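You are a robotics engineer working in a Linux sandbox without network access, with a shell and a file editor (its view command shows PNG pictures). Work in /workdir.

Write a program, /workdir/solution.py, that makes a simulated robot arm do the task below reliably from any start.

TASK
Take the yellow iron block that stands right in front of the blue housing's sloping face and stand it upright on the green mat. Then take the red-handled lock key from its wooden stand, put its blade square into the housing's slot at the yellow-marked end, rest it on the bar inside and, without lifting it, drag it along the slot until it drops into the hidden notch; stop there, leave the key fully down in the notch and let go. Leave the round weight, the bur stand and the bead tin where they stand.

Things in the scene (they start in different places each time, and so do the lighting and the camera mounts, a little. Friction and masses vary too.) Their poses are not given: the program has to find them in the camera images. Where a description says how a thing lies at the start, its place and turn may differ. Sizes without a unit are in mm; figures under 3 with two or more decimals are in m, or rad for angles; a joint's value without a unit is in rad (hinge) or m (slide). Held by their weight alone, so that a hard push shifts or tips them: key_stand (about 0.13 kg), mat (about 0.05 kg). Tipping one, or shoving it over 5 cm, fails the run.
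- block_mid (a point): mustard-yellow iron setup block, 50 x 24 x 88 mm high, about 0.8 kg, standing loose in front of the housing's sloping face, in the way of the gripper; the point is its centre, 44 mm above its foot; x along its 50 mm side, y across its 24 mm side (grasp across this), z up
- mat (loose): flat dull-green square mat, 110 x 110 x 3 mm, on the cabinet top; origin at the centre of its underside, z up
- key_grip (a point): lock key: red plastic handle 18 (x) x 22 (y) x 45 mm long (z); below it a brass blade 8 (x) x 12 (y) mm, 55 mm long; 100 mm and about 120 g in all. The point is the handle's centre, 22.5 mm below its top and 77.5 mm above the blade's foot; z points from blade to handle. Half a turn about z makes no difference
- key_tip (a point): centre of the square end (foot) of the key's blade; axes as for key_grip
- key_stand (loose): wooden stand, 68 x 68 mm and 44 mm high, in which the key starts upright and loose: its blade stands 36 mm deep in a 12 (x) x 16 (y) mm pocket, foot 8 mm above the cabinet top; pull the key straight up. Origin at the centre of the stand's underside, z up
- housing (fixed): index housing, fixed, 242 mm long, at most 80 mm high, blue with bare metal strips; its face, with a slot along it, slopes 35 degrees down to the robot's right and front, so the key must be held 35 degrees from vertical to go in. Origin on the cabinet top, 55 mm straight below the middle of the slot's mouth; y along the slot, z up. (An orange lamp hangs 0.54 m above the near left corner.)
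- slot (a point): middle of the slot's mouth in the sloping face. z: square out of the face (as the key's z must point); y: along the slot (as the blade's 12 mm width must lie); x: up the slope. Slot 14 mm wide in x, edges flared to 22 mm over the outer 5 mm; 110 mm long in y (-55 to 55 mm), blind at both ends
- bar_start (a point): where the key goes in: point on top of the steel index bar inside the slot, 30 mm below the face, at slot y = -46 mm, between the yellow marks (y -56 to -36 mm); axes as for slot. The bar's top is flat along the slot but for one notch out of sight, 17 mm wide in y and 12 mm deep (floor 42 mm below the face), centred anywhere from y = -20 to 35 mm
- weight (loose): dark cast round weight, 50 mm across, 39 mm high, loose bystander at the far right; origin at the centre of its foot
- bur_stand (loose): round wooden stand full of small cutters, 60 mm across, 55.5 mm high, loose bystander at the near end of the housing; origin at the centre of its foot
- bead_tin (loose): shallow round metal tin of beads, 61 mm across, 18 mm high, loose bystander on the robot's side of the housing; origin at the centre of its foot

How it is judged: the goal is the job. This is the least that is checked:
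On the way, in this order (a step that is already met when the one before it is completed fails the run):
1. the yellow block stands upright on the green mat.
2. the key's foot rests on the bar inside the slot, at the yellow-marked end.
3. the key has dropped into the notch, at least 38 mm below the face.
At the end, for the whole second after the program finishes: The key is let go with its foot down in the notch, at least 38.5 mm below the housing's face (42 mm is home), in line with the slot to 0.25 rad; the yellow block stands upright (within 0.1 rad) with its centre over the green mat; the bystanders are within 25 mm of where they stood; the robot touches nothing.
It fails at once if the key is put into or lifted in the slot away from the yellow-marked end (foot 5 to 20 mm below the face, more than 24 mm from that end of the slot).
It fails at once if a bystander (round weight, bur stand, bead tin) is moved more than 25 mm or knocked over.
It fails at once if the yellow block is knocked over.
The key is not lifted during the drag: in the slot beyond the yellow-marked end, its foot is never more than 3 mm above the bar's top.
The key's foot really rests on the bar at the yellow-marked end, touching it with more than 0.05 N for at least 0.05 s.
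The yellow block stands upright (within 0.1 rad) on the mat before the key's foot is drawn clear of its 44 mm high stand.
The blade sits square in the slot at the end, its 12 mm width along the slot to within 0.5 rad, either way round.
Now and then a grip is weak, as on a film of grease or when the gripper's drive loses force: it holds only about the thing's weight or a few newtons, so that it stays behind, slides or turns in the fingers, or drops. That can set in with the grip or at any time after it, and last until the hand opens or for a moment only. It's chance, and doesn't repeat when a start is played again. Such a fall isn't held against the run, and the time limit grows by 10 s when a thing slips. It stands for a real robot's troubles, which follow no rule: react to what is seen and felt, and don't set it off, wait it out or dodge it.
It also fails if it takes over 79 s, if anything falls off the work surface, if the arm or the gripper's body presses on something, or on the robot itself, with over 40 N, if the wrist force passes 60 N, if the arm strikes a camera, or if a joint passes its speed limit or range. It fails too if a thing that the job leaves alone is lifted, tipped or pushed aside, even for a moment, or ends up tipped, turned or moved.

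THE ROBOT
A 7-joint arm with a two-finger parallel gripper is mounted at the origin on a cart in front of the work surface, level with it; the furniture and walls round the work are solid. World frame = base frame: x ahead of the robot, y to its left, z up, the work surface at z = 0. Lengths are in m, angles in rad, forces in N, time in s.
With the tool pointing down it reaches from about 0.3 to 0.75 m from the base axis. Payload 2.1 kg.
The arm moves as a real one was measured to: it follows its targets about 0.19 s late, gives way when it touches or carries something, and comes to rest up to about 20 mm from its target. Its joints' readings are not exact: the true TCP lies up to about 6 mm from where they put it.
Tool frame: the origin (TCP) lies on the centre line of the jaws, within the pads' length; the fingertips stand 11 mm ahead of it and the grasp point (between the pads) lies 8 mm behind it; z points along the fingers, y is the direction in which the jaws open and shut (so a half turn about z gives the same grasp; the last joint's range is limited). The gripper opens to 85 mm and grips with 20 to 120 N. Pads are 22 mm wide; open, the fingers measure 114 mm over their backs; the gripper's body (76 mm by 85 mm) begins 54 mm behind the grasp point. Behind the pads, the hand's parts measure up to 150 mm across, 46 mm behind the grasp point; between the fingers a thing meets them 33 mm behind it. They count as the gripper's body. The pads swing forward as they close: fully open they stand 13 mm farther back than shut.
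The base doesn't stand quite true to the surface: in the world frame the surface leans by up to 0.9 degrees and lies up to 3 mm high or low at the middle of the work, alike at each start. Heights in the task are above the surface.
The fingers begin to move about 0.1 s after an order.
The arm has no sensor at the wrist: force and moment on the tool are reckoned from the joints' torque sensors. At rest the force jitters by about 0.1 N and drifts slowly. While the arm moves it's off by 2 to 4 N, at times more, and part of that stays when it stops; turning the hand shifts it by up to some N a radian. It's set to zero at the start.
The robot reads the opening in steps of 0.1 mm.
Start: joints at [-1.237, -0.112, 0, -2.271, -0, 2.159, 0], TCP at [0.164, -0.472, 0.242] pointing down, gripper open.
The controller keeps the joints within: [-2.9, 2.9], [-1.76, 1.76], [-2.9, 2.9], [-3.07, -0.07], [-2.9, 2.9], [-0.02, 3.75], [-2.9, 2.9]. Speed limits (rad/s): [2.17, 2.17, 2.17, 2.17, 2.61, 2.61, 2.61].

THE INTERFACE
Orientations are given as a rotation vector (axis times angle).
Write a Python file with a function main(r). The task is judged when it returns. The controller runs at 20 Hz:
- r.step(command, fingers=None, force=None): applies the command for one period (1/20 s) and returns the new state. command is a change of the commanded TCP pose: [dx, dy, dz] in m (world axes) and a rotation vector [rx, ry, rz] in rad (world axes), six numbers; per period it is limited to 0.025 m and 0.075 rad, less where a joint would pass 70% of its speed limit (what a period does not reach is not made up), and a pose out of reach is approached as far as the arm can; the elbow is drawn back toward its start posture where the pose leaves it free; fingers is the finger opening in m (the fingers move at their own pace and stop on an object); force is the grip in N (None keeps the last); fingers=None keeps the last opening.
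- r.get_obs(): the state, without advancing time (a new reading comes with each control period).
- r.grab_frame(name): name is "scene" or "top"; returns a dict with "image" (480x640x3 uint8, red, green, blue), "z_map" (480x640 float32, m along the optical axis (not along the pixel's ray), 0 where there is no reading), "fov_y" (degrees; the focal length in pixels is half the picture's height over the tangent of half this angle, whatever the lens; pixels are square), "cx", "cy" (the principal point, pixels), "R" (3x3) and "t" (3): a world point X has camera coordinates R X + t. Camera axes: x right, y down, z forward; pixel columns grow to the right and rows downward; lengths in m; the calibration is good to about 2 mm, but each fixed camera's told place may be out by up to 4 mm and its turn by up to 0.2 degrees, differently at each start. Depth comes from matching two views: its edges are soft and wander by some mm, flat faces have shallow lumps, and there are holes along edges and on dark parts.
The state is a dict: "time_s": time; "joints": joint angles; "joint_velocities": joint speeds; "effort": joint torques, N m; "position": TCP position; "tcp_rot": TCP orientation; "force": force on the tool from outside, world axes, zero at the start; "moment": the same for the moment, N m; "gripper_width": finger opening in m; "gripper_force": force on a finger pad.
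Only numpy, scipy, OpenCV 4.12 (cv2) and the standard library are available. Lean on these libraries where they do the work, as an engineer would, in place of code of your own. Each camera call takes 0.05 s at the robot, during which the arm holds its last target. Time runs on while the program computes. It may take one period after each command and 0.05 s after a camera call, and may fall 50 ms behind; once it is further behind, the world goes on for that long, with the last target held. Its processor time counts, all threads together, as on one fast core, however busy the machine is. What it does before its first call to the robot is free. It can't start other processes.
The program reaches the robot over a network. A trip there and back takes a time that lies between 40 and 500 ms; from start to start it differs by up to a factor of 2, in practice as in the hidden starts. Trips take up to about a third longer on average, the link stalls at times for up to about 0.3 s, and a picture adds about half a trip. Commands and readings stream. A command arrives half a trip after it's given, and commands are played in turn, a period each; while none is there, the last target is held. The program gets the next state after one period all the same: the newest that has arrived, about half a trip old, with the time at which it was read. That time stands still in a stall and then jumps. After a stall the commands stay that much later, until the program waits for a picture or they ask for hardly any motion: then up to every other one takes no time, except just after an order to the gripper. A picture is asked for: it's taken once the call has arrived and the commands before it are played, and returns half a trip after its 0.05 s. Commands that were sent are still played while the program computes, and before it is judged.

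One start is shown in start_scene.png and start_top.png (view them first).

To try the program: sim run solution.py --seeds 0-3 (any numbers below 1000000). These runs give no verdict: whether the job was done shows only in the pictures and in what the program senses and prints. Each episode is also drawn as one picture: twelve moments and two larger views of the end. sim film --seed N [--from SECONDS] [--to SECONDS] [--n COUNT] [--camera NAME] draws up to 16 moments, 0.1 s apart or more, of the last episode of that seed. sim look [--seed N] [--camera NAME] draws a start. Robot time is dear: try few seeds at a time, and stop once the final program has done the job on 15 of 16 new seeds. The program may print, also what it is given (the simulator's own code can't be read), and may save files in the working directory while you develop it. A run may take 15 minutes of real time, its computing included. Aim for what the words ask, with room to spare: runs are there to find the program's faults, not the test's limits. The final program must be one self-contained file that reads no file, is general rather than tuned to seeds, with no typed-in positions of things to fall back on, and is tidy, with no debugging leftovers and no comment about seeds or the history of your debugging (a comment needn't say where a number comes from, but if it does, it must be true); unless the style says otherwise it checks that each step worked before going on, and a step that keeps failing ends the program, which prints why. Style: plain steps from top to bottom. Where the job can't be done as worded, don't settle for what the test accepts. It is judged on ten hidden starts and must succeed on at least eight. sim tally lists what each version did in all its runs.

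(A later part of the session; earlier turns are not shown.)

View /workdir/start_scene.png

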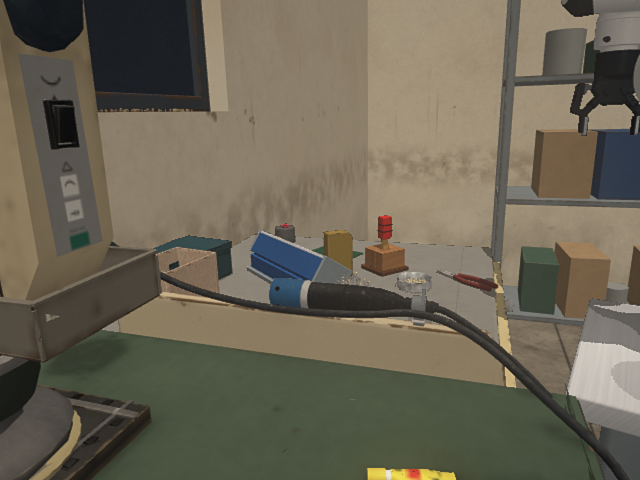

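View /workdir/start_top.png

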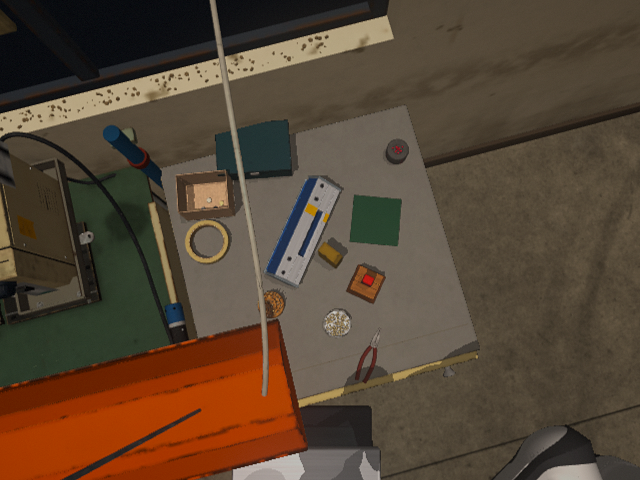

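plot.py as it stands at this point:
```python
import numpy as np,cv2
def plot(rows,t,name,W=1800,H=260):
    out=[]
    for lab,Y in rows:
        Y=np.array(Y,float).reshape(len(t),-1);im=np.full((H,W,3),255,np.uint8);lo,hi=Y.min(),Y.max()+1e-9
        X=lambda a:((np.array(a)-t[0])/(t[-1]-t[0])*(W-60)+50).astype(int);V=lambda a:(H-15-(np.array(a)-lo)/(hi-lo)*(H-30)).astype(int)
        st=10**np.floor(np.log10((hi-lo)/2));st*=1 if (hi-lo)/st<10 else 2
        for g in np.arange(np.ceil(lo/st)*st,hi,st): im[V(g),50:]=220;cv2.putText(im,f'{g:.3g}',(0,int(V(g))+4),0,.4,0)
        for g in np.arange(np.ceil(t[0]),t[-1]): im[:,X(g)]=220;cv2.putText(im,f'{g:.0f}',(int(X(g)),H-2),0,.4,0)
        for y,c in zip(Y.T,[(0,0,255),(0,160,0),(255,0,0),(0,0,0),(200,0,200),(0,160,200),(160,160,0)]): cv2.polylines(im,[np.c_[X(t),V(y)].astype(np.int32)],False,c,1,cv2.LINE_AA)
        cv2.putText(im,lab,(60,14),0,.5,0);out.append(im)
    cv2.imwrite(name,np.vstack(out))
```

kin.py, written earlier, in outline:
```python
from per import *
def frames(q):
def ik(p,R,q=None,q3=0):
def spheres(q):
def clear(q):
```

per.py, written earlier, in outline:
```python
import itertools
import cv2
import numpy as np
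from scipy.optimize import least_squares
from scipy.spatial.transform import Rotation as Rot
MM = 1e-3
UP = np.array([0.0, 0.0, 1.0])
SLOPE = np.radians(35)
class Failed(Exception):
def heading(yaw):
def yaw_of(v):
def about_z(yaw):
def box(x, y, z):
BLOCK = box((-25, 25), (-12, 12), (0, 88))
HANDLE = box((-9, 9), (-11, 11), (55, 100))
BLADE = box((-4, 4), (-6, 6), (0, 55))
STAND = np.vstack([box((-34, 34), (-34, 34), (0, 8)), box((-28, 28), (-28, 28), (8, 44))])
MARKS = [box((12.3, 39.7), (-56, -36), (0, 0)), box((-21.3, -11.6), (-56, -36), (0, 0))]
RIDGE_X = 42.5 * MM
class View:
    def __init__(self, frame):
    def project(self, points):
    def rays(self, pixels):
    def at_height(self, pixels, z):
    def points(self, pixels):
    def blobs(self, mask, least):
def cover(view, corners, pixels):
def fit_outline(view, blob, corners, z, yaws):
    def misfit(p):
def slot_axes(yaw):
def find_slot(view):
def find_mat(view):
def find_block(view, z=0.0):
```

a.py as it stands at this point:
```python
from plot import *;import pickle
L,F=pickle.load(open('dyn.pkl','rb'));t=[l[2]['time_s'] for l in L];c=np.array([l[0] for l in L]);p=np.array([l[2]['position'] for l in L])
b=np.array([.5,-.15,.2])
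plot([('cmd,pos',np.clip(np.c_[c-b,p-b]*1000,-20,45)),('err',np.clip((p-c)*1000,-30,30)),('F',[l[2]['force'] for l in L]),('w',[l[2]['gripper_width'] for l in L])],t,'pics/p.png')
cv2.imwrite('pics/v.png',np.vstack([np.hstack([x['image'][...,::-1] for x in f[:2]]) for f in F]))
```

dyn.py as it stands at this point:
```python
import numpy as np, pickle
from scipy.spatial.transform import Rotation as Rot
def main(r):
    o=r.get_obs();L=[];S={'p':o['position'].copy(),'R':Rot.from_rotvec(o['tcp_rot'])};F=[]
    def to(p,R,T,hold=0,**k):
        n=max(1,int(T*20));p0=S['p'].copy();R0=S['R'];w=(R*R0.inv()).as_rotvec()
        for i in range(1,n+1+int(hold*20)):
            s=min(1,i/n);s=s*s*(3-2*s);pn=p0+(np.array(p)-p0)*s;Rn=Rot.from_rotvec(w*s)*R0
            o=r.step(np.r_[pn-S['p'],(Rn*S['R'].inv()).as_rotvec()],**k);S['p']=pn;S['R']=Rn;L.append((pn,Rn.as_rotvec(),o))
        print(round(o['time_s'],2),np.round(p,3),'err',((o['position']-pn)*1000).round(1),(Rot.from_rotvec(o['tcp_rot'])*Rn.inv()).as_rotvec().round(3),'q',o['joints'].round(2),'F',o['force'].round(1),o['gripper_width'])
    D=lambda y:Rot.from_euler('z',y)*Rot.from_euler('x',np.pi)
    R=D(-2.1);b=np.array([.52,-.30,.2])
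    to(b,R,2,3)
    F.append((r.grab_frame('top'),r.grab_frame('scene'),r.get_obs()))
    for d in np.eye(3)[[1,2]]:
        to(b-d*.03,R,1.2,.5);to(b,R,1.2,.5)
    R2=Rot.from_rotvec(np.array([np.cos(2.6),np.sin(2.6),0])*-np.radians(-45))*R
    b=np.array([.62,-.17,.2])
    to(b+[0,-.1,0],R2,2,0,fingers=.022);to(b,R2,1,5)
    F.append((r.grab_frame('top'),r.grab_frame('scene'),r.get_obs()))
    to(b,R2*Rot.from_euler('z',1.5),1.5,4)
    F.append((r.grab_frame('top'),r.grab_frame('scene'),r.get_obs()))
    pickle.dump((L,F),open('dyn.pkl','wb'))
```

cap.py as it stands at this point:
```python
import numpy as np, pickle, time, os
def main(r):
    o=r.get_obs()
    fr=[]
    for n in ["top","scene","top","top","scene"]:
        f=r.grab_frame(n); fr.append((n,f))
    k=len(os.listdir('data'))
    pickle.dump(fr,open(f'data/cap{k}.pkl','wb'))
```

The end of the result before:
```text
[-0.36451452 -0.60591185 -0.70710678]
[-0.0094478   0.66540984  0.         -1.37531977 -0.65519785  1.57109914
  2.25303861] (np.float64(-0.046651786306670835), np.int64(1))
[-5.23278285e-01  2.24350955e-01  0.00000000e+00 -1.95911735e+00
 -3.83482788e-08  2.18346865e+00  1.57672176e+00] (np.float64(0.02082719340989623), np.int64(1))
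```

```bash
cd /workdir; sed -i 's/-np.radians(-45)/-np.radians(45)/; s/b=np.array(\[.52,-.30,.2\])/b=np.array([.5,-.32,.2])/' dyn.py; sim run dyn.py --seeds 3; cat > a.py <<'E'
from plot import *;import pickle
L,F=pickle.load(open('dyn.pkl','rb'));t=[l[2]['time_s'] for l in L];c=np.array([l[0] for l in L]);p=np.array([l[2]['position'] for l in L])
b=np.array([.5,-.32,.2])
plot([('cmd,pos',np.clip(np.c_[c-b,p-b]*1000,-45,20)),('err',np.clip((p-c)*1000,-30,30)),('F',[l[2]['force'] for l in L]),('q1 q3 q5',[l[2]['joints'][[0,2,4]] for l in L]),('w',[l[2]['gripper_width'] for l in L])],t,'pics/p.png')
cv2.imwrite('pics/v.png',np.vstack([np.hstack([x['image'][...,::-1] for x in f[:2]]) for f in F]))
E
python a.py
```

View /workdir/pics/p.png

View /workdir/pics/v.png

```text
seed 3: ran (27.5 s)
  peaks (forces smoothed over 0.04 s; joint_speed as a share of its limit): {'wrist_N': 1.09, 'joint_speed': 0.56}
  printed:
    4.97 [ 0.5  -0.32  0.2 ] err [-5.2 -0.9 -3.6] [-0.011  0.009  0.012] q [-0.66  0.2   0.09 -2.   -0.04  2.2   1.54] F [-1.1 -0.5 -0.7] 0.085342
    6.97 [ 0.5  -0.35  0.2 ] err [-3.2 -0.9 -3.2] [-0.022 -0.001 -0.01 ] q [-0.65  0.24  0.04 -1.95 -0.03  2.2   1.52] F [-0.6 -0.9 -0.7] 0.085342
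    8.67 [ 0.5  -0.32  0.2 ] err [ 5.8 -7.9 -6.3] [-0.011  0.004  0.023] q [-0.61  0.24  0.04 -1.96 -0.03  2.2   1.52] F [ 0.2 -1.4 -1.9] 0.085342
    10.38 [ 0.5  -0.32  0.17] err [-4.  -1.8  0.5] [0.002 0.025 0.022] q [-0.6   0.25  0.03 -2.   -0.02  2.23  1.52] F [ 0.2 -2.2 -1. ] 0.085342
    12.07 [ 0.5  -0.32  0.2 ] err [ 0.7 -4.8 -8.5] [-0.015 -0.001  0.02 ] q [-0.59  0.22  0.02 -1.99 -0.02  2.22  1.52] F [ 0.1 -1.7 -2.3] 0.085342
    14.07 [ 0.62 -0.27  0.2 ] err [-12.5  -3.   -7.5] [-0.064  0.046 -0.014] q [-0.81  0.5   0.19 -1.69  0.68  2.    1.13] F [-0.5 -1.7 -1.6] 0.022010000000000002
    20.07 [ 0.62 -0.17  0.2 ] err [ 2.2 -2.2 -4.8] [0.01  0.015 0.014] q [-0.79  0.42  0.3  -1.86  0.79  2.09  1.12] F [ 1.  -1.6  0.1] 0.022010000000000002
    25.87 [ 0.62 -0.17  0.2 ] err [ 4.5 -2.1 -5.8] [ 0.006 -0.006  0.014] q [-0.73  0.41  0.24 -1.86  0.83  2.09  2.58] F [-0.8 -2.8 -2. ] 0.022010000000000002
seed 3 drawn, picture: /workdir/pics/film_22_3.png
1 run
```

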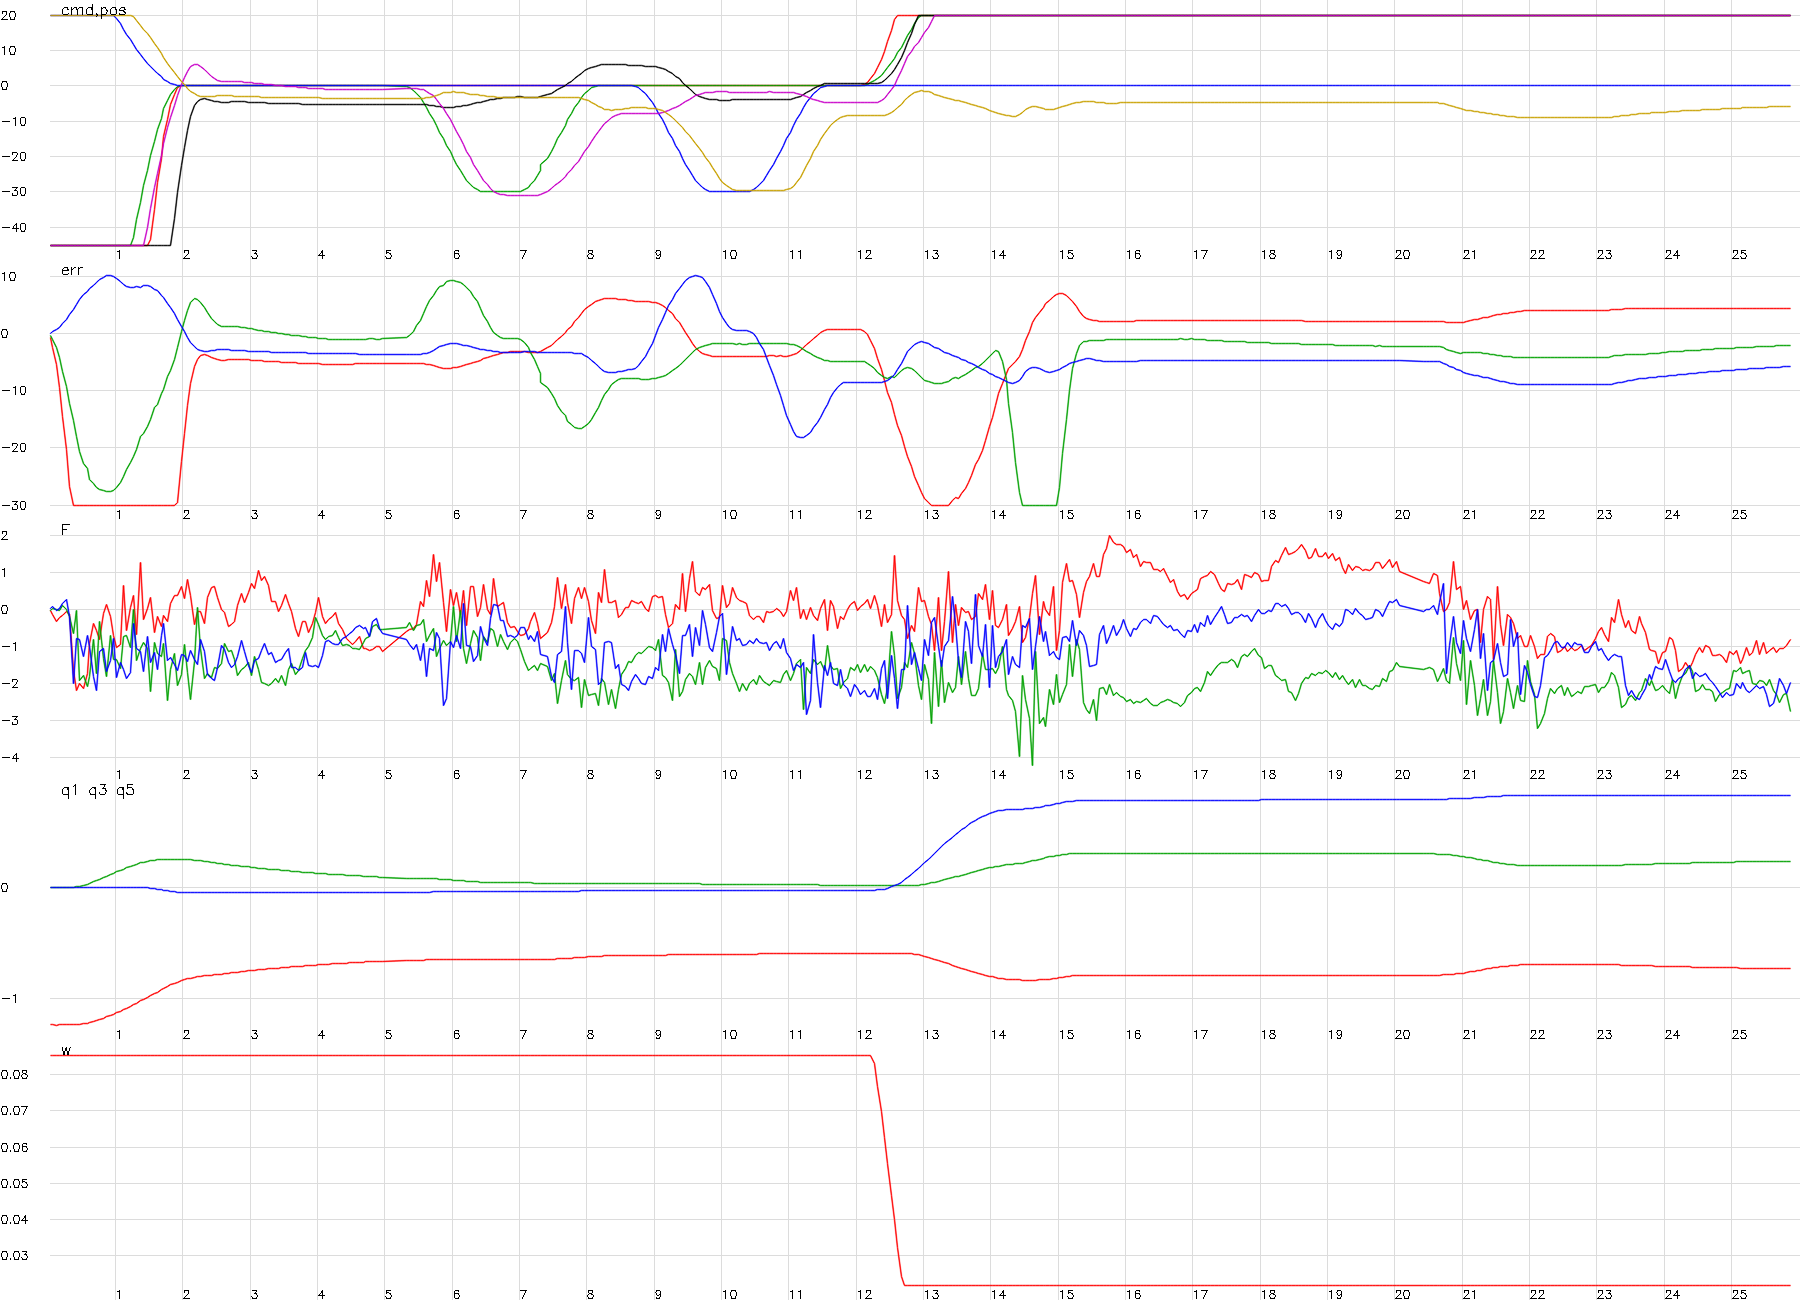

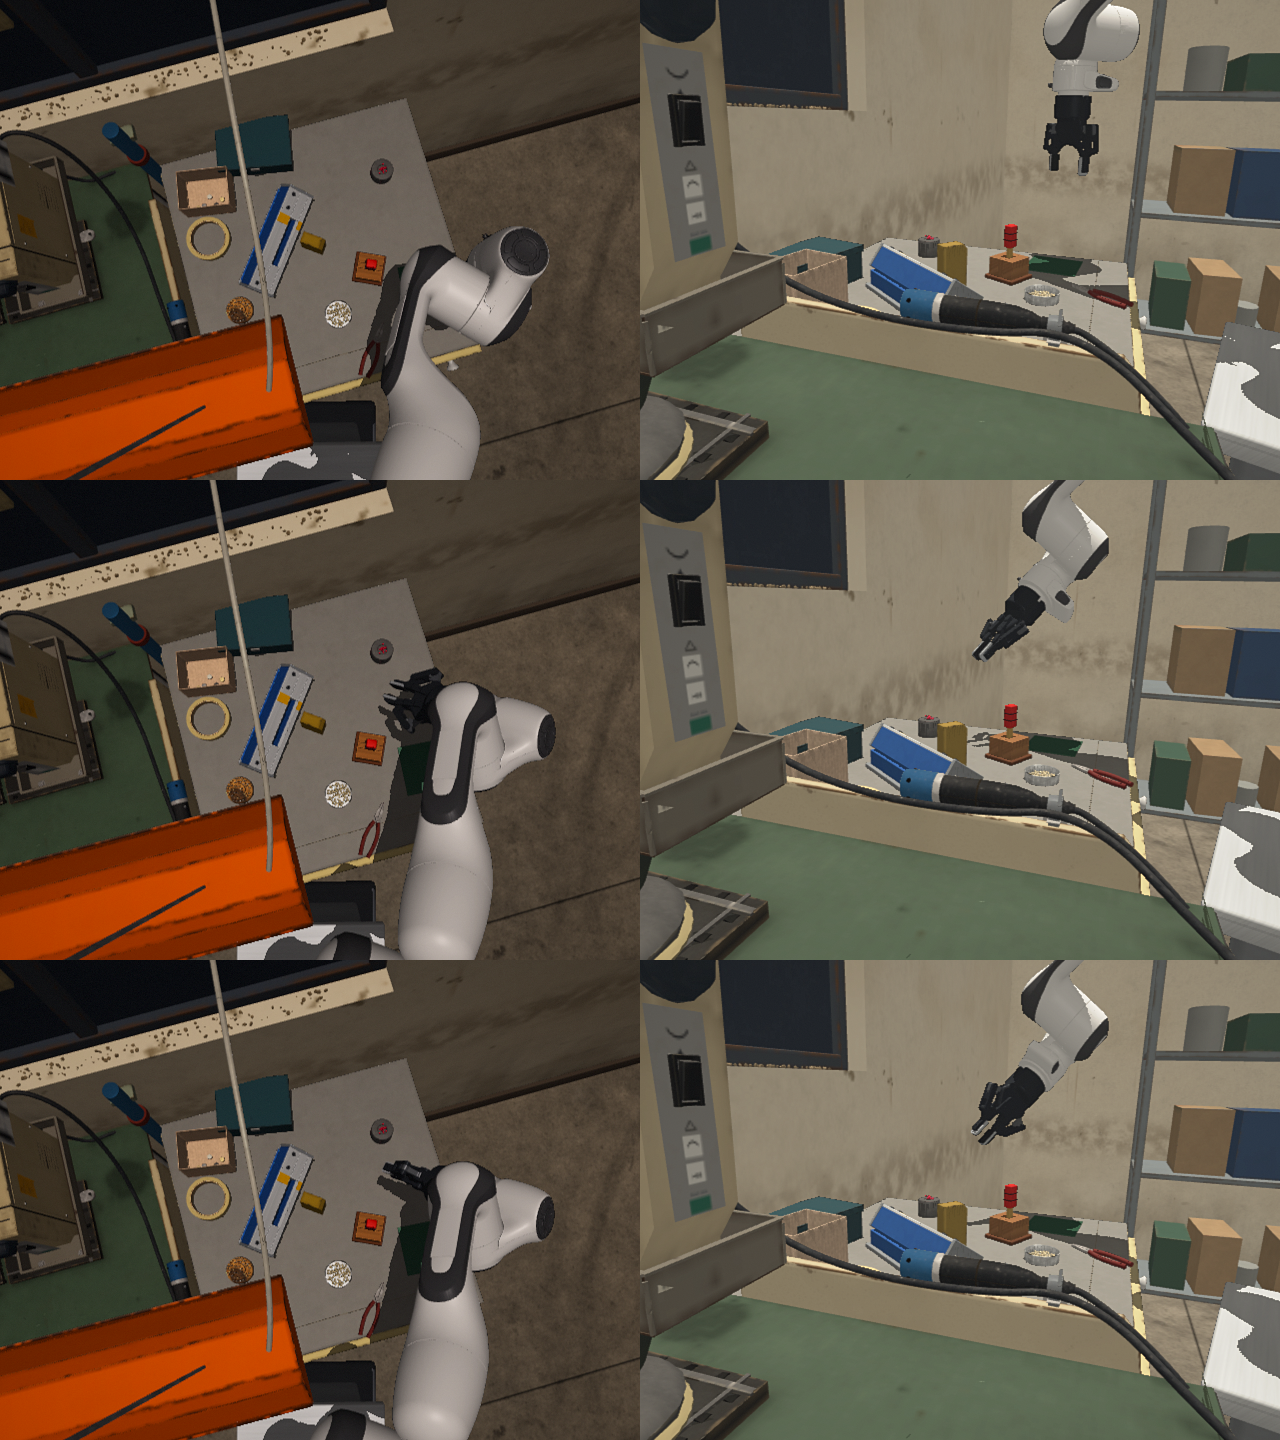

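```bash
cd /workdir; cat > a.py <<'E'
from kin import *;import pickle;from plot import plot
L,F=pickle.load(open('dyn.pkl','rb'))
def jac(q,p,R):
    F=frames(q);t=F[6][:3,3]+TOOL*F[6][:3,2];e=np.r_[p-t,Rot.from_matrix(R@F[6][:3,:3].T).as_rotvec()]
    return np.array([np.r_[np.cross(f[:3,2],t-f[:3,3]),f[:3,2]] for f in F]).T,e
def sim(W):
    q=Q0.copy();Q=[]
    for p,rv,o in L:
        R=Rot.from_rotvec(rv).as_matrix()
        J,e=jac(q,p,R);P=np.linalg.pinv(J);q=q+P@e+(np.eye(7)-P@J)@(W*(Q0-q));Q.append(q)
    return np.array(Q)
M=np.array([l[2]['joints'] for l in L]);d=5
for W in([0,1,1,1,1,1,0],[0,0,1,0,1,0,0],[0,1,1,1,1,1,1],[0,1,1,1,0,0,0]):
    f=least_squares(lambda k:(sim(k*np.array(W))[:-d]-M[d:]).ravel(),[.02],max_nfev=6);print(W,f.x,np.sqrt(np.mean(f.fun**2)))
f=least_squares(lambda k:(sim(k)[:-d]-M[d:]).ravel(),np.array([0,1,1,1,1,1,0])*.02,max_nfev=6,diff_step=None);print(f.x,np.sqrt(np.mean(f.fun**2)))
Q=sim(f.x);print((M-Q)[[95,135,165,200,235,390,-1]].round(3))
E
python a.py
```

```text
[0, 1, 1, 1, 1, 1, 0] [0.02819577] 0.01996642453180891
[0, 0, 1, 0, 1, 0, 0] [0.02914987] 0.01986109448527918
[0, 1, 1, 1, 1, 1, 1] [0.00490052] 0.05331975125004099
[0, 1, 1, 1, 0, 0, 0] [0.00777444] 0.06511130001614736
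[ 0.00263477 -0.10704522  0.03760232 -0.37959278  0.0350806   0.14767499
  0.00481349] 0.019312945395512038
[[-0.004 -0.005  0.003 -0.017 -0.018  0.01  -0.003]
 [ 0.001 -0.01  -0.    -0.026 -0.022  0.029  0.023]
 [-0.002  0.032  0.001  0.027 -0.016  0.007 -0.016]
 [-0.005  0.006  0.003  0.016 -0.016 -0.032 -0.014]
 [-0.005  0.014  0.003 -0.007 -0.017  0.029 -0.012]
 [ 0.003  0.031 -0.005  0.035 -0.022 -0.025  0.012]
 [-0.002  0.03   0.001  0.027 -0.004 -0.009 -0.013]]
```

```bash
cd /workdir; cat > a.py <<'E'
from kin import *;import pickle
W=np.array([0,1,1,1,1,1,0])
def ike(p,R):
    q=np.array([-.5,.3,0.1,-2.1,0.3,2.3,1.2])
    for _ in range(60):
        F=frames(q);t=F[6][:3,3]+TOOL*F[6][:3,2];e=np.r_[p-t,Rot.from_matrix(R@F[6][:3,:3].T).as_rotvec()]
        J=np.array([np.r_[np.cross(f[:3,2],t-f[:3,3]),f[:3,2]] for f in F]).T;P=np.linalg.pinv(J)
        d=P@e+(np.eye(7)-P@J)@(W*(Q0-q));q+=d/max(1,abs(d).max()/.4)
        if abs(d).max()<1e-3:return q
    return q*np.nan
f=lambda p,R:int(np.nan_to_num(clear(ike(p,R))[0]*1000,nan=-999))
if __name__=='__main__':
  for k,(m,A,b,by,ky,kyaw,mat) in enumerate(pickle.load(open('S.pkl','rb'))):
    out=yaw_of(A[:,2]);r=np.radians
    print(k,'blk',b[:2].round(2),[f(b+.08*UP,tool(by,r(a))) for a in(0,20,35,45,55,65)],
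         'hover',[f(m+A@[0,-.043,.1],tool(out,r(a))) for a in(35,45,55,65)],'end',[f(m+A@[0,.04,.047],tool(out,r(a))) for a in(35,45,55,65)],'key y',[f(ky+.14*UP,tool(kyaw+np.pi,r(a))) for a in(0,15,30)],'x',[f(ky+.14*UP,tool(kyaw-np.pi/2,r(a))) for a in(15,30)],'mat',[f(mat+.1*UP,tool(by,r(a))) for a in (0,45)])
E
python a.py
```

```text
0 blk [ 0.67 -0.14] [-56, -24, 17, 48, 82, 117] hover [6, 35, 66, 99] end [-16, 9, 40, 73] key y [-9, -11, -53] x [14, 21] mat [39, 80]
1 blk [ 0.52 -0.03] [-57, -44, -33, -14, 8, 4] hover [1, 13, 10, 17] end [-38, -20, 8, 2] key y [32, 16, 25] x [64, 72] mat [-38, 18]
2 blk [ 0.58 -0.01] [-56, -17, -17, -18, -5, 26] hover [-3, -6, -5, 13] end [-39, -14, -5, -6] key y [-14, -17, -35] x [10, 13] mat [12, 80]
3 blk [0.52 0.03] [-60, -60, -60, -60, -43, -10] hover [-29, -12, 7, 1] end [-60, -57, -30, -5] key y [37, 49, 38] x [27, 37] mat [-56, 2]
4 blk [ 0.61 -0.1 ] [-47, -26, -12, 4, 30, 63] hover [-13, 10, 39, 70] end [-9, -4, 17, 51] key y [49, 43, 49] x [63, 52] mat [-42, 66]
5 blk [ 0.56 -0.1 ] [-21, -2, 0, 0, 12, 41] hover [-7, 11, 36, 66] end [-5, -4, 9, 38] key y [51, 61, 41] x [48, 56] mat [-42, 39]
6 blk [ 0.58 -0.11] [-33, -23, -6, 19, 50, 84] hover [-2, 7, 28, 58] end [8, 4, 8, 33] key y [17, 6, 3] x [49, 41] mat [-36, 76]
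7 blk [ 0.59 -0.04] [-43, -12, -9, -12, -12, 9] hover [-8, -7, 0, 23] end [-20, -4, -9, -3] key y [-56, -36, -7] x [6, -999] mat [46, 74]
8 blk [ 0.64 -0.14] [-56, -34, 0, 24, 52, 83] hover [5, 33, 63, 95] end [-15, 8, 38, 71] key y [53, 67, 90] x [50, 34] mat [-22, 64]
9 blk [ 0.58 -0.1 ] [-29, -9, -5, 0, 17, 50] hover [-3, 6, 24, 51] end [1, 0, 0, 21] key y [-46, -30, -2] x [3, 80] mat [-5, 46]
10 blk [ 0.55 -0.05] [-45, -14, -2, -4, 4, 33] hover [-7, -7, 8, 36] end [-12, 2, -2, 15] key y [-56, -43, -20] x [-31, 47] mat [23, 61]
11 blk [ 0.55 -0.08] [-30, -5, 4, 2, 6, 32] hover [-4, 4, 23, 51] end [2, 0, 0, 22] key y [-41, -11, 9] x [-22, 25] mat [35, 69]
12 blk [0.52 0.02] [-60, -60, -46, -22, 1, -3] hover [-22, -3, 6, 3] end [-60, -45, -18, -3] key y [2, -12, -25] x [27, 26] mat [-50, 20]
13 blk [ 0.57 -0.06] [-36, -6, -5, -6, 5, 34] hover [-18, -5, 20, 51] end [-1, -6, 1, 30] key y [-55, -23, 0] x [-44, -1] mat [9, 39]
14 blk [ 0.55 -0.05] [-44, -25, -13, 1, -2, 4] hover [1, 12, 9, 16] end [-40, -21, 7, 0] key y [33, 25, 30] x [40, 29] mat [-33, 61]
15 blk [ 0.57 -0.06] [-34, -14, -13, -4, 21, 55] hover [-14, 0, 20, 49] end [-7, -9, -4, 20] key y [4, 9, 10] x [13, -2] mat [-36, 83]
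16 blk [ 0.54 -0.07] [-36, -8, -12, 1, 30, 64] hover [-16, 0, 27, 58] end [0, -4, 8, 39] key y [-23, 4, 8] x [-39, -7] mat [25, 78]
17 blk [ 0.54 -0.13] [-9, 7, 9, 14, 33, 66] hover [6, 21, 44, 74] end [9, 8, 18, 46] key y [-21, 5, 18] x [-19, 26] mat [35, 63]
18 blk [ 0.57 -0.13] [-30, -16, 0, 24, 54, 89] hover [0, 23, 51, 81] end [-5, 2, 23, 56] key y [25, 23, 36] x [62, 43] mat [-40, 77]
19 blk [ 0.54 -0.1 ] [-22, 1, 1, 8, 31, 66] hover [19, 18, 20, 38] end [-13, 8, 15, 18] key y [-36, -9, 14] x [-1, 47] mat [24, 66]
```

```bash
cd /workdir; cat > b.py <<'E'
from kin import *;import pickle
im=np.full((900,1600,3),255,np.uint8);cs=[]
for k in range(20):
    v=View(pickle.load(open(f'data/cap{k}.pkl','rb'))[0][1])
    n,l,st,_=cv2.connectedComponentsWithStats(v.wood.astype(np.uint8));ids=[l[400,200],l[420,285]];px=np.argwhere(np.isin(l,ids))[:,::-1];P=(v.points(px)-C)@LA
    m=(P[:,1]>.06)&(P[:,1]<.25)
    for p in P[m][::5]:cv2.circle(im,(int(200+p[0]*3000),int(400-p[2]*3000)),0,(0,0,255))
    m=(P[:,0]>.05)&(P[:,0]<.12)
    for p in P[m][::3]:cv2.circle(im,(int(200+p[1]*3000),int(850-p[2]*3000)),0,(255,0,0))
    Q=v.at_height(px,.54);L=(Q-C)@LA;cs.append(np.r_[Q[np.argmin(L[:,0]+L[:,1]),:2],Q[np.argmin(-L[:,0]+L[:,1]*2),:2]])
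print(np.round(cs,3))
for i in range(-60,400,20): im[:,200+i*3]=200;cv2.putText(im,str(i),(200+i*3,450),0,.4,0)
for i in range(0,130,20): im[400-i*3]=200;im[850-i*3]=200
im[:450,1000:]=cv2.resize(v.rgb[300:480,120:360,::-1],(600,450))
cv2.imwrite('pics/l.png',im)
E
python b.py; sim look --seed 1 --camera xx
```

View /workdir/pics/l.png

```text
[[ 0.243 -0.019  0.411  0.021]
 [ 0.246 -0.023  0.418  0.02 ]
 [ 0.245 -0.025  0.413  0.016]
 [ 0.247 -0.022  0.416  0.018]
 [ 0.241 -0.02   0.412  0.02 ]
 [ 0.245 -0.023  0.413  0.018]
 [ 0.243 -0.025  0.433 -0.002]
 [ 0.244 -0.023  0.413  0.017]
 [ 0.249 -0.021  0.421  0.021]
 [ 0.239 -0.023  0.409  0.016]
 [ 0.244 -0.024  0.413  0.017]
 [ 0.244 -0.023  0.412  0.016]
 [ 0.242 -0.02   0.412  0.02 ]
 [ 0.242 -0.019  0.412  0.003]
 [ 0.243 -0.02   0.415  0.021]
 [ 0.244 -0.022  0.414  0.019]
 [ 0.24  -0.021  0.418  0.004]
 [ 0.246 -0.019  0.416  0.023]
 [ 0.241 -0.025  0.411  0.016]
 [ 0.246 -0.02   0.417  0.015]]
refused: cameras: scene, top
```

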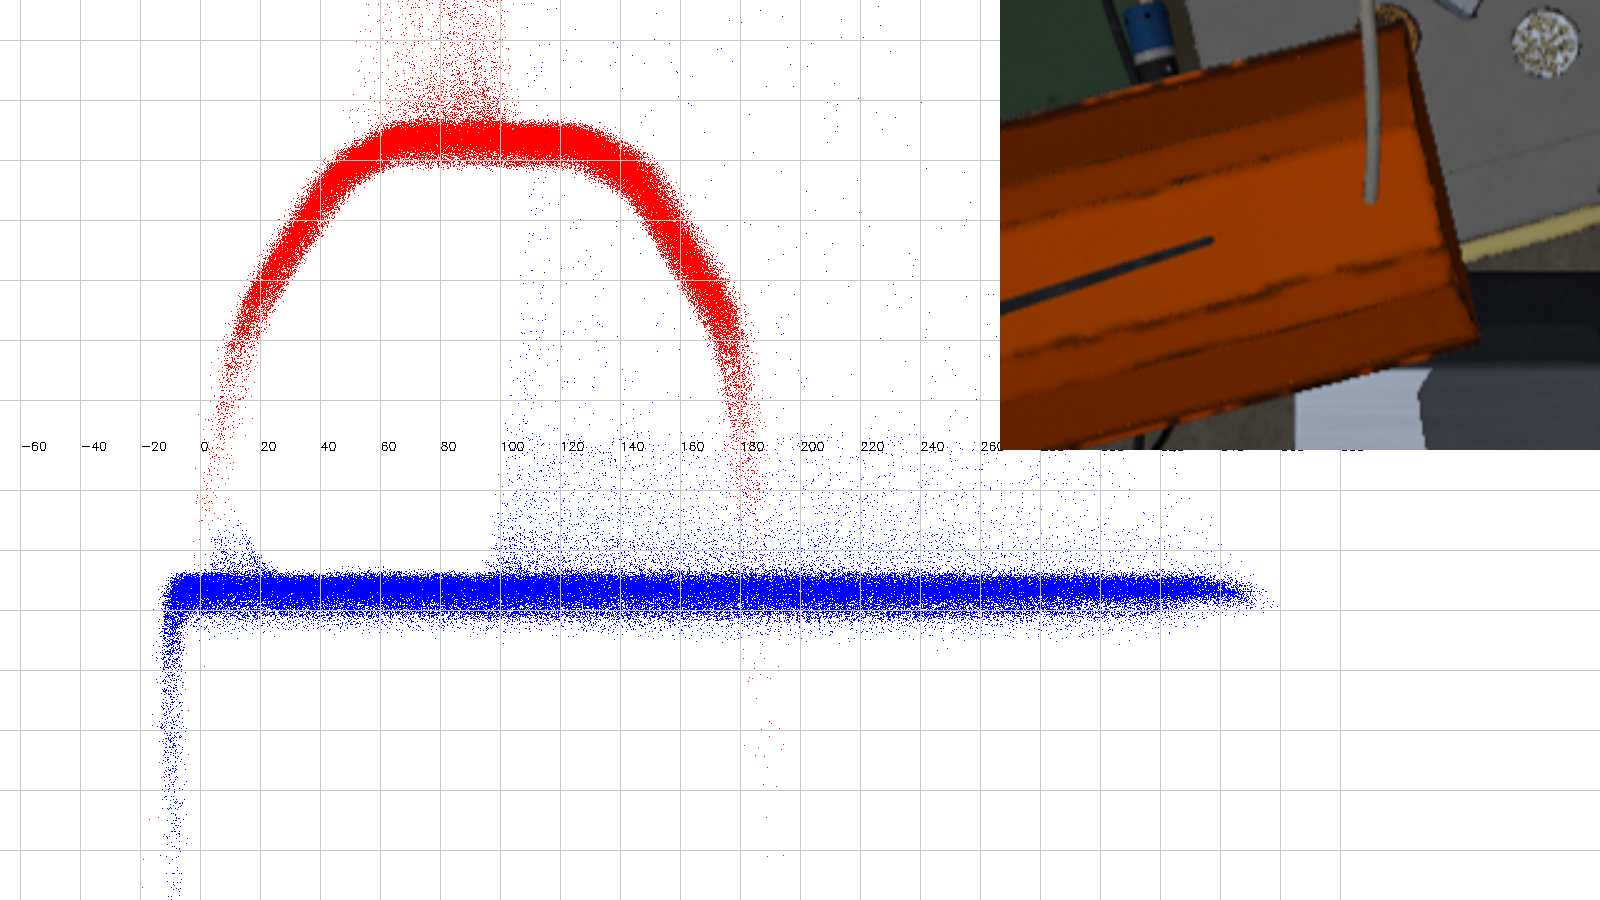

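```bash
cd /workdir; cat > b.py <<'E'
from kin import *;import pickle
L,Fr=pickle.load(open('dyn.pkl','rb'))
im=np.full((1500,1600,3),255,np.uint8)
for top,sc,o in Fr:
  for f in(top,sc):
    v=View(top);v.__dict__.update(depth=f['z_map'],R=f['R'],t=f['t'],eye=-f['R'].T@f['t'],focal=240/np.tan(np.radians(f['fov_y'])/2),centre=np.array([f['cx'],f['cy']]))
    P=v.points(np.mgrid[0:640,0:480].reshape(2,-1).T);S,r=spheres(o['joints']);F=frames(o['joints'])
    near=(np.linalg.norm(P[:,None]-S,axis=2)-r).min(1)<.04
    Q=(P[near]-F[4][:3,3])@F[4][:3,:3];Q=Q[Q[:,2]>-.27]
    for row,ax in((0,1),(1,0)):
        im[np.clip(250+row*500-Q[:,ax]*1500,0,1499).astype(int),(700+Q[:,2]*1500).astype(int)]=(0,0,255)
    Q=(P[near]-F[3][:3,3])@F[3][:3,:3];Q=Q[Q[:,1]<.14]
    for row,ax in((0,2),(1,0)):
        im[np.clip(250+row*500-Q[:,ax]*1500,0,1499).astype(int),np.clip(1200+Q[:,1]*1500,0,1599).astype(int)]=(0,0,255)
    Q=(P-F[6][:3,3])@F[6][:3,:3];Q=Q[(np.hypot(Q[:,0],Q[:,1])<.11)&(Q[:,2]>-.1)&(Q[:,2]<.3)]
    for col,ax in((0,0),(1,1)):
        im[(1250-Q[:,ax]*1500).astype(int),(200+col*750+Q[:,2]*1500).astype(int)]=(0,0,255)
for i,c,r in SP:
    if i==4:
        for row,ax in((0,1),(1,0)):cv2.circle(im,(int(700+c[2]*1500),int(250+row*500-c[ax]*1500)),int(r*1500),(255,0,0))
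    if i==3:
        for row,ax in((0,2),(1,0)):cv2.circle(im,(int(1200+c[1]*1500),int(250+row*500-c[ax]*1500)),int(r*1500),(255,0,0))
im[1250::75]=180;im[1250:1000:-75]=180;im[1000:,200::75]=180
cv2.imwrite('pics/l.png',im)
E
python b.py
```

View /workdir/pics/l.png

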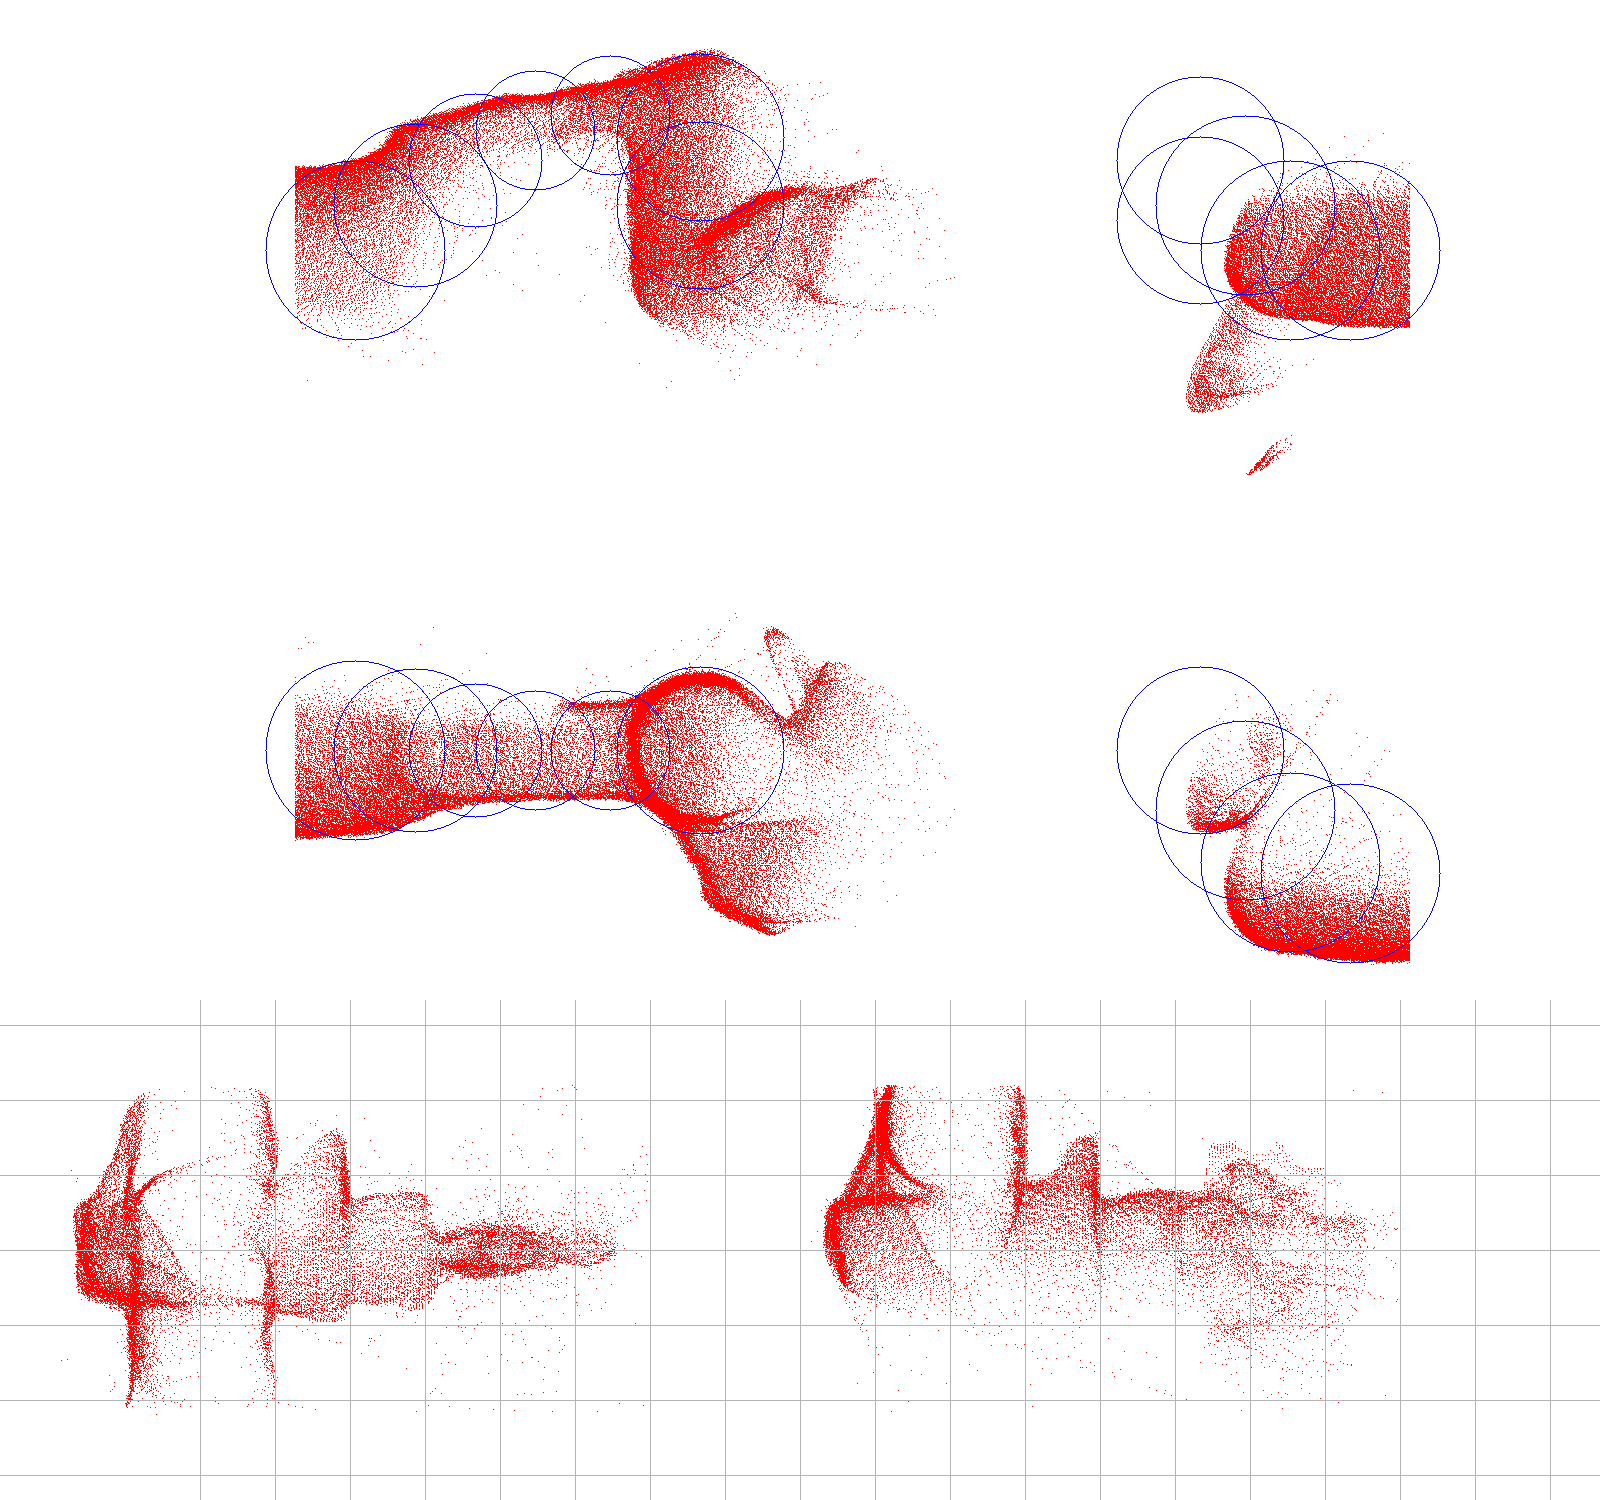

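```bash
cd /workdir; cat > kin2.py <<'E'
from per import *
DH=[(0,.333,0),(0,0,-1),(0,.316,1),(.0825,0,1),(-.0825,.384,-1),(0,0,1),(.088,0,1)]
TOOL=.2694;Q0=np.array([-1.237,-0.112,0,-2.271,0,2.159,0]);W=np.array([0,1,1,1,1,1,0])
def frames(q):
    T=np.eye(4);out=[]
    for (a,d,s),th in zip(DH,q.T):
        c=1-abs(s);A=np.array([[1,0,0,a],[0,c,-s,-s*d],[0,s,c,c*d],[0,0,0,1]]);Z=np.tile(np.eye(4),(len(q),1,1));Z[:,0,0]=Z[:,1,1]=np.cos(th);Z[:,1,0]=np.sin(th);Z[:,0,1]=-np.sin(th)
        T=T@A@Z;out.append(T)
    return np.stack(out,1)
def ik(p,R):
    q=np.tile([-.5,.3,0.1,-2.1,0.3,2.3,1.2],(len(p),1))
    for _ in range(30):
        F=frames(q);t=F[:,6,:3,3]+TOOL*F[:,6,:3,2];e=np.c_[p-t,Rot.from_matrix(R@F[:,6,:3,:3].transpose(0,2,1)).as_rotvec()]
        J=np.concatenate([np.cross(F[:,:,:3,2],t[:,None]-F[:,:,:3,3]),F[:,:,:3,2]],2);Jt=J.transpose(0,2,1);pull=(W*(Q0-q))[...,None]*.7
        d=(pull+J@np.linalg.solve(Jt@J+1e-6*np.eye(6),e[...,None]-Jt@pull))[...,0];q=q+d/np.maximum(1,abs(d).max(1,keepdims=True)/.4)
    q[np.linalg.norm(e,axis=1)>2e-3]=np.nan;return q
SP=[(2,[0,0,-.08],.06),(2,[.0825,.056,0],.055),(2,[.0825,.02,0],.055),(3,[0,0,.02],.055),(3,[0,0,.056],.055),(3,[-.0825,.11,0],.057),(3,[-.08,.07,0],.056),(3,[-.04,.035,.025],.055),
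(4,[0,0,-.23],.056),(4,[0,.025,-.19],.055),(4,[0,.055,-.15],.043),(4,[0,.07,-.11],.037),(4,[0,.08,-.06],.037),(4,[0,.08,0],.052),(4,[0,.03,0],.052),(5,[0,0,0],.052),(5,[.088,.035,0],.048),(5,[.088,-.01,0],.048)]
def spheres(q):
    F=frames(q)[:,[s[0] for s in SP]];return (F[...,:3,:3]@np.array([s[1] for s in SP])[...,None])[...,0]+F[...,:3,3],np.array([s[2] for s in SP])
C=np.array([.244,-.022,.54]);LA=about_z(np.radians(13.5))
HULL=np.array([(0,0),(4,25),(26,62),(54,88),(122,88),(150,62),(172,25),(176,0)])*MM;BOX=np.array([(0,0),(0,88),(176,88),(176,0)])*MM
def clear(q,H=HULL):
    P,r=spheres(q);l=(P-C)@LA;a=l[...,None,[0,2]]-H;e=np.roll(H,-1,0)-H
    s=np.clip((a*e).sum(-1)/(e*e).sum(-1),0,1);d=np.linalg.norm(a-s[...,None]*e,axis=-1).min(-1);ins=(a[...,0]*e[:,1]-a[...,1]*e[:,0]>0).all(-1)
    d=np.where(ins,-l[...,1],np.hypot(d,np.maximum(-l[...,1],0)))-r;return d.min(1),d.argmin(1)
def hand(A,axis,pitch):
    y=A[:,1] if axis=='y' else A[:,0];z=-(np.cos(pitch)*A[:,2]-np.sin(pitch)*(A[:,0] if axis=='y' else A[:,1]));return np.c_[np.cross(y,z),y,z]
def f(p,Rs,H=HULL):
    q=ik(np.tile(p,(len(Rs),1)),np.array(Rs));return np.nan_to_num(clear(q,H)[0]*1000,nan=-99).astype(int)
if __name__=='__main__':
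    import pickle;np.set_printoptions(linewidth=250)
    q=np.array([[-0.34,0.06,0.03,-2.2,0,2.24,1.8],[-0.32,0.06,0.01,-2.2,0,2.24,1.8],[-0.32,0.03,0,-2.19,0,2.21,1.8],[-.37,.06,.06,-2.2,0,2.24,1.8],[-0.42,0.08,0.13,-2.16,0,2.24,1.8]]);print(clear(q),clear(q,BOX))
    r=np.radians
    for H in (HULL,BOX):
      for k,(m,A,b,by,ky,kyaw,mat) in enumerate(pickle.load(open('S.pkl','rb'))):
        B=about_z(by+np.pi);g=lambda ax,ps:np.minimum(*[f(m+A@p,[hand(A,ax,r(a)) for a in ps],H) for p in([0,-.043,.1],[0,.04,.04])])
        print('%2d'%k,'blk y',f(b+.08*UP,[hand(B,'y',r(a)) for a in(0,30,45,55,65,75)],H),'x',f(b+.08*UP,[hand(B,'x',r(a)) for a in(-45,30,45,60)],H),'slot y',g('y',(0,10,20,30,40)),'x',g('x',(-40,-20,20,30,40,50)))
E
python kin2.py
```

```text
(array([0.00316608, 0.00290233, 0.00172386, 0.00355559, 0.00327644]), array([9, 9, 9, 9, 9])) (array([-0.00217639, -0.00254533,  0.00172386, -0.00162155, -0.00389004]), array([5, 5, 9, 5, 5]))
 0 blk y [-77   0  46  80 115 151] x [-148  -99  -99  -99] slot y [-10  11  39  72 108] x [-14   1   7 -99 -99 -99]
 1 blk y [-51 -37  -8  18  27  39] x [-22 -39 -29  46] slot y [-39 -14  12  21  31] x [-98 -90   2 -14 -22   1]
 2 blk y [-57   4   0   3  29  65] x [ 12 -28  43 -99] slot y [-35 -13  12   6  28] x [-108  -88  -29  -42  -32   10]
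 3 blk y [-87 -92 -67 -40  -9  13] x [-224  -24  -57    6] slot y [-74 -53 -29   7   3] x [-288 -140  -12  -21  -41  -16]
 4 blk y [-29  -1  12  34  64 101] x [-10   4 -99 -99] slot y [-5  8 23 52 87] x [-37  -7 -20  -4 -99 -99]
 5 blk y [-19  25  22  26  48  86] x [  2 -42  39 -99] slot y [ 5 12 19 43 79] x [-75 -29 -10   1 -99 -99]
 6 blk y [-12  -2  23  51  84 120] x [-44 -10 -99 -99] slot y [16 23 23 40 76] x [-56 -32  -7 -10  10 -99]
 7 blk y [-44   0  10   5  16  51] x [-33 -37  42 -99] slot y [-19   2   9   7  35] x [-149  -84  -17  -30   -6  -99]
 8 blk y [-82  -6  26  52  83 119] x [-15  51 -99 -99] slot y [ -8  11  38  70 106] x [-24   3   6 -99 -99 -99]
 9 blk y [-17  17  16  27  54  91] x [  0 -30  53 -99] slot y [12 19 16 29 64] x [-110  -50   -8   -3   21  -99]
10 blk y [-46   5  17  17  39  75] x [ 23 -52  21 -99] slot y [-8 11 15 23 56] x [-72 -53 -22 -38 -18 -99]
11 blk y [-30  11  27  25  40  77] x [ 11 -56  17 109] slot y [11 20 16 30 65] x [-93 -46 -10  -7  16 -99]
12 blk y [-81 -52 -17  11  16  30] x [ 70 -47 -32  41] slot y [-65 -42 -15  17  11] x [-125 -120   -6  -23  -41  -16]
13 blk y [-36  13  15  17  40  77] x [ 11 -42  38 -99] slot y [ 0  4 12 34 69] x [-57 -31 -28 -27 -99 -99]
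14 blk y [-45 -16   8  22  19  46] x [-30 -64   0  78] slot y [-38 -15  11  19  29] x [-103  -93    1  -16  -21    4]
15 blk y [-35   9   8  26  56  92] x [-12 -32  42 -99] slot y [ 2  9  7 25 60] x [-108  -51  -21  -10   23  -99]
16 blk y [-36  11  10  33  64 100] x [-52 -49  26 -99] slot y [ 0  8 17 43 77] x [-42 -18 -26 -23 -99 -99]
17 blk y [ -6  36  34  45  72 111] x [  7 -41  29 -99] slot y [25 28 32 53 90] x [-46 -16   6  11  32 -99]
18 blk y [ -7   7  29  57  89 125] x [-45 -15  71 -99] slot y [ 9 15 30 59 95] x [-50  -7  -1  14 -99 -99]
19 blk y [-21  27  25  40  70 107] x [ -5 -52  27 -99] slot y [-11  13  39  34  58] x [-48 -52  11  -4  -4  17]
 0 blk y [-77   0  46  80 115 151] x [-148  -99  -99  -99] slot y [-14   9  39  72 108] x [-21  -5   7 -99 -99 -99]
 1 blk y [-57 -41 -14  15  11  33] x [-22 -45 -29  46] slot y [-43 -21   9   6  26] x [-98 -90  -7 -22 -23   1]
 2 blk y [-57  -9 -12  -1  27  65] x [ 12 -28  43 -99] slot y [-39 -13   0  -3  26] x [-113  -91  -33  -46  -32   10]
 3 blk y [-90 -94 -67 -44 -10   0] x [-224  -35  -57    6] slot y [-77 -57 -29  -2  -5] x [-288 -143  -12  -26  -42  -16]
 4 blk y [-39 -11   7  31  64 101] x [-10   4 -99 -99] slot y [-10   0  19  52  87] x [-41  -9 -21  -4 -99 -99]
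 5 blk y [-19   8   7  17  44  85] x [  2 -42  39 -99] slot y [-2  0 12 41 79] x [-75 -29 -12   1 -99 -99]
 6 blk y [-25 -10  20  51  84 120] x [-44 -10 -99 -99] slot y [ 5  9 12 36 75] x [-64 -39 -14 -10  10 -99]
 7 blk y [-44  -1  -4  -5  12  50] x [-33 -37  42 -99] slot y [-20   0  -5   0  33] x [-149  -84  -26  -31   -6  -99]
 8 blk y [-82  -9  24  52  83 119] x [-15  51 -99 -99] slot y [-13   9  38  70 106] x [-24  -6   6 -99 -99 -99]
 9 blk y [-21   1   5  21  51  91] x [  0 -30  53 -99] slot y [ 3  3  4 24 62] x [-110  -52  -13   -4   21  -99]
10 blk y [-46   4   2   8  36  75] x [ 23 -52  21 -99] slot y [-12   0   2  18  55] x [-72 -53 -24 -39 -18 -99]
11 blk y [-30   8   9  12  35  75] x [ 11 -56  17 109] slot y [ 2  4  5 25 63] x [-93 -50 -15  -8  16 -99]
12 blk y [-85 -55 -23   9   3  26] x [ 70 -53 -32  41] slot y [-68 -47 -17   0   3] x [-128 -122  -12  -27  -42  -16]
13 blk y [-36   2   0   9  37  76] x [ 11 -42  38 -99] slot y [-11  -1   4  32  68] x [-63 -38 -32 -27 -99 -99]
14 blk y [-45 -19   6   5   9  42] x [-30 -64   0  78] slot y [-44 -21   8   4  24] x [-108  -97   -8  -23  -21    4]
15 blk y [-35  -5   0  23  56  92] x [-12 -32  42 -99] slot y [-8 -4 -1 22 60] x [-108  -51  -24  -10   23  -99]
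16 blk y [-36  -3   5  31  64 100] x [-54 -49  26 -99] slot y [-10   0  11  41  77] x [-48 -25 -29 -23 -99 -99]
17 blk y [ -7  17  20  37  69 110] x [  7 -41  29 -99] slot y [13 13 22 49 89] x [-55 -24   1  10  32 -99]
18 blk y [-22  -2  26  55  89 125] x [-45 -15  71 -99] slot y [ 0  6 26 58 95] x [-50  -8  -2  14 -99 -99]
19 blk y [-21   9  14  35  68 107] x [ -5 -52  27 -99] slot y [-15   8  20  22  54] x [-54 -60   2 -11  -5  17]
```

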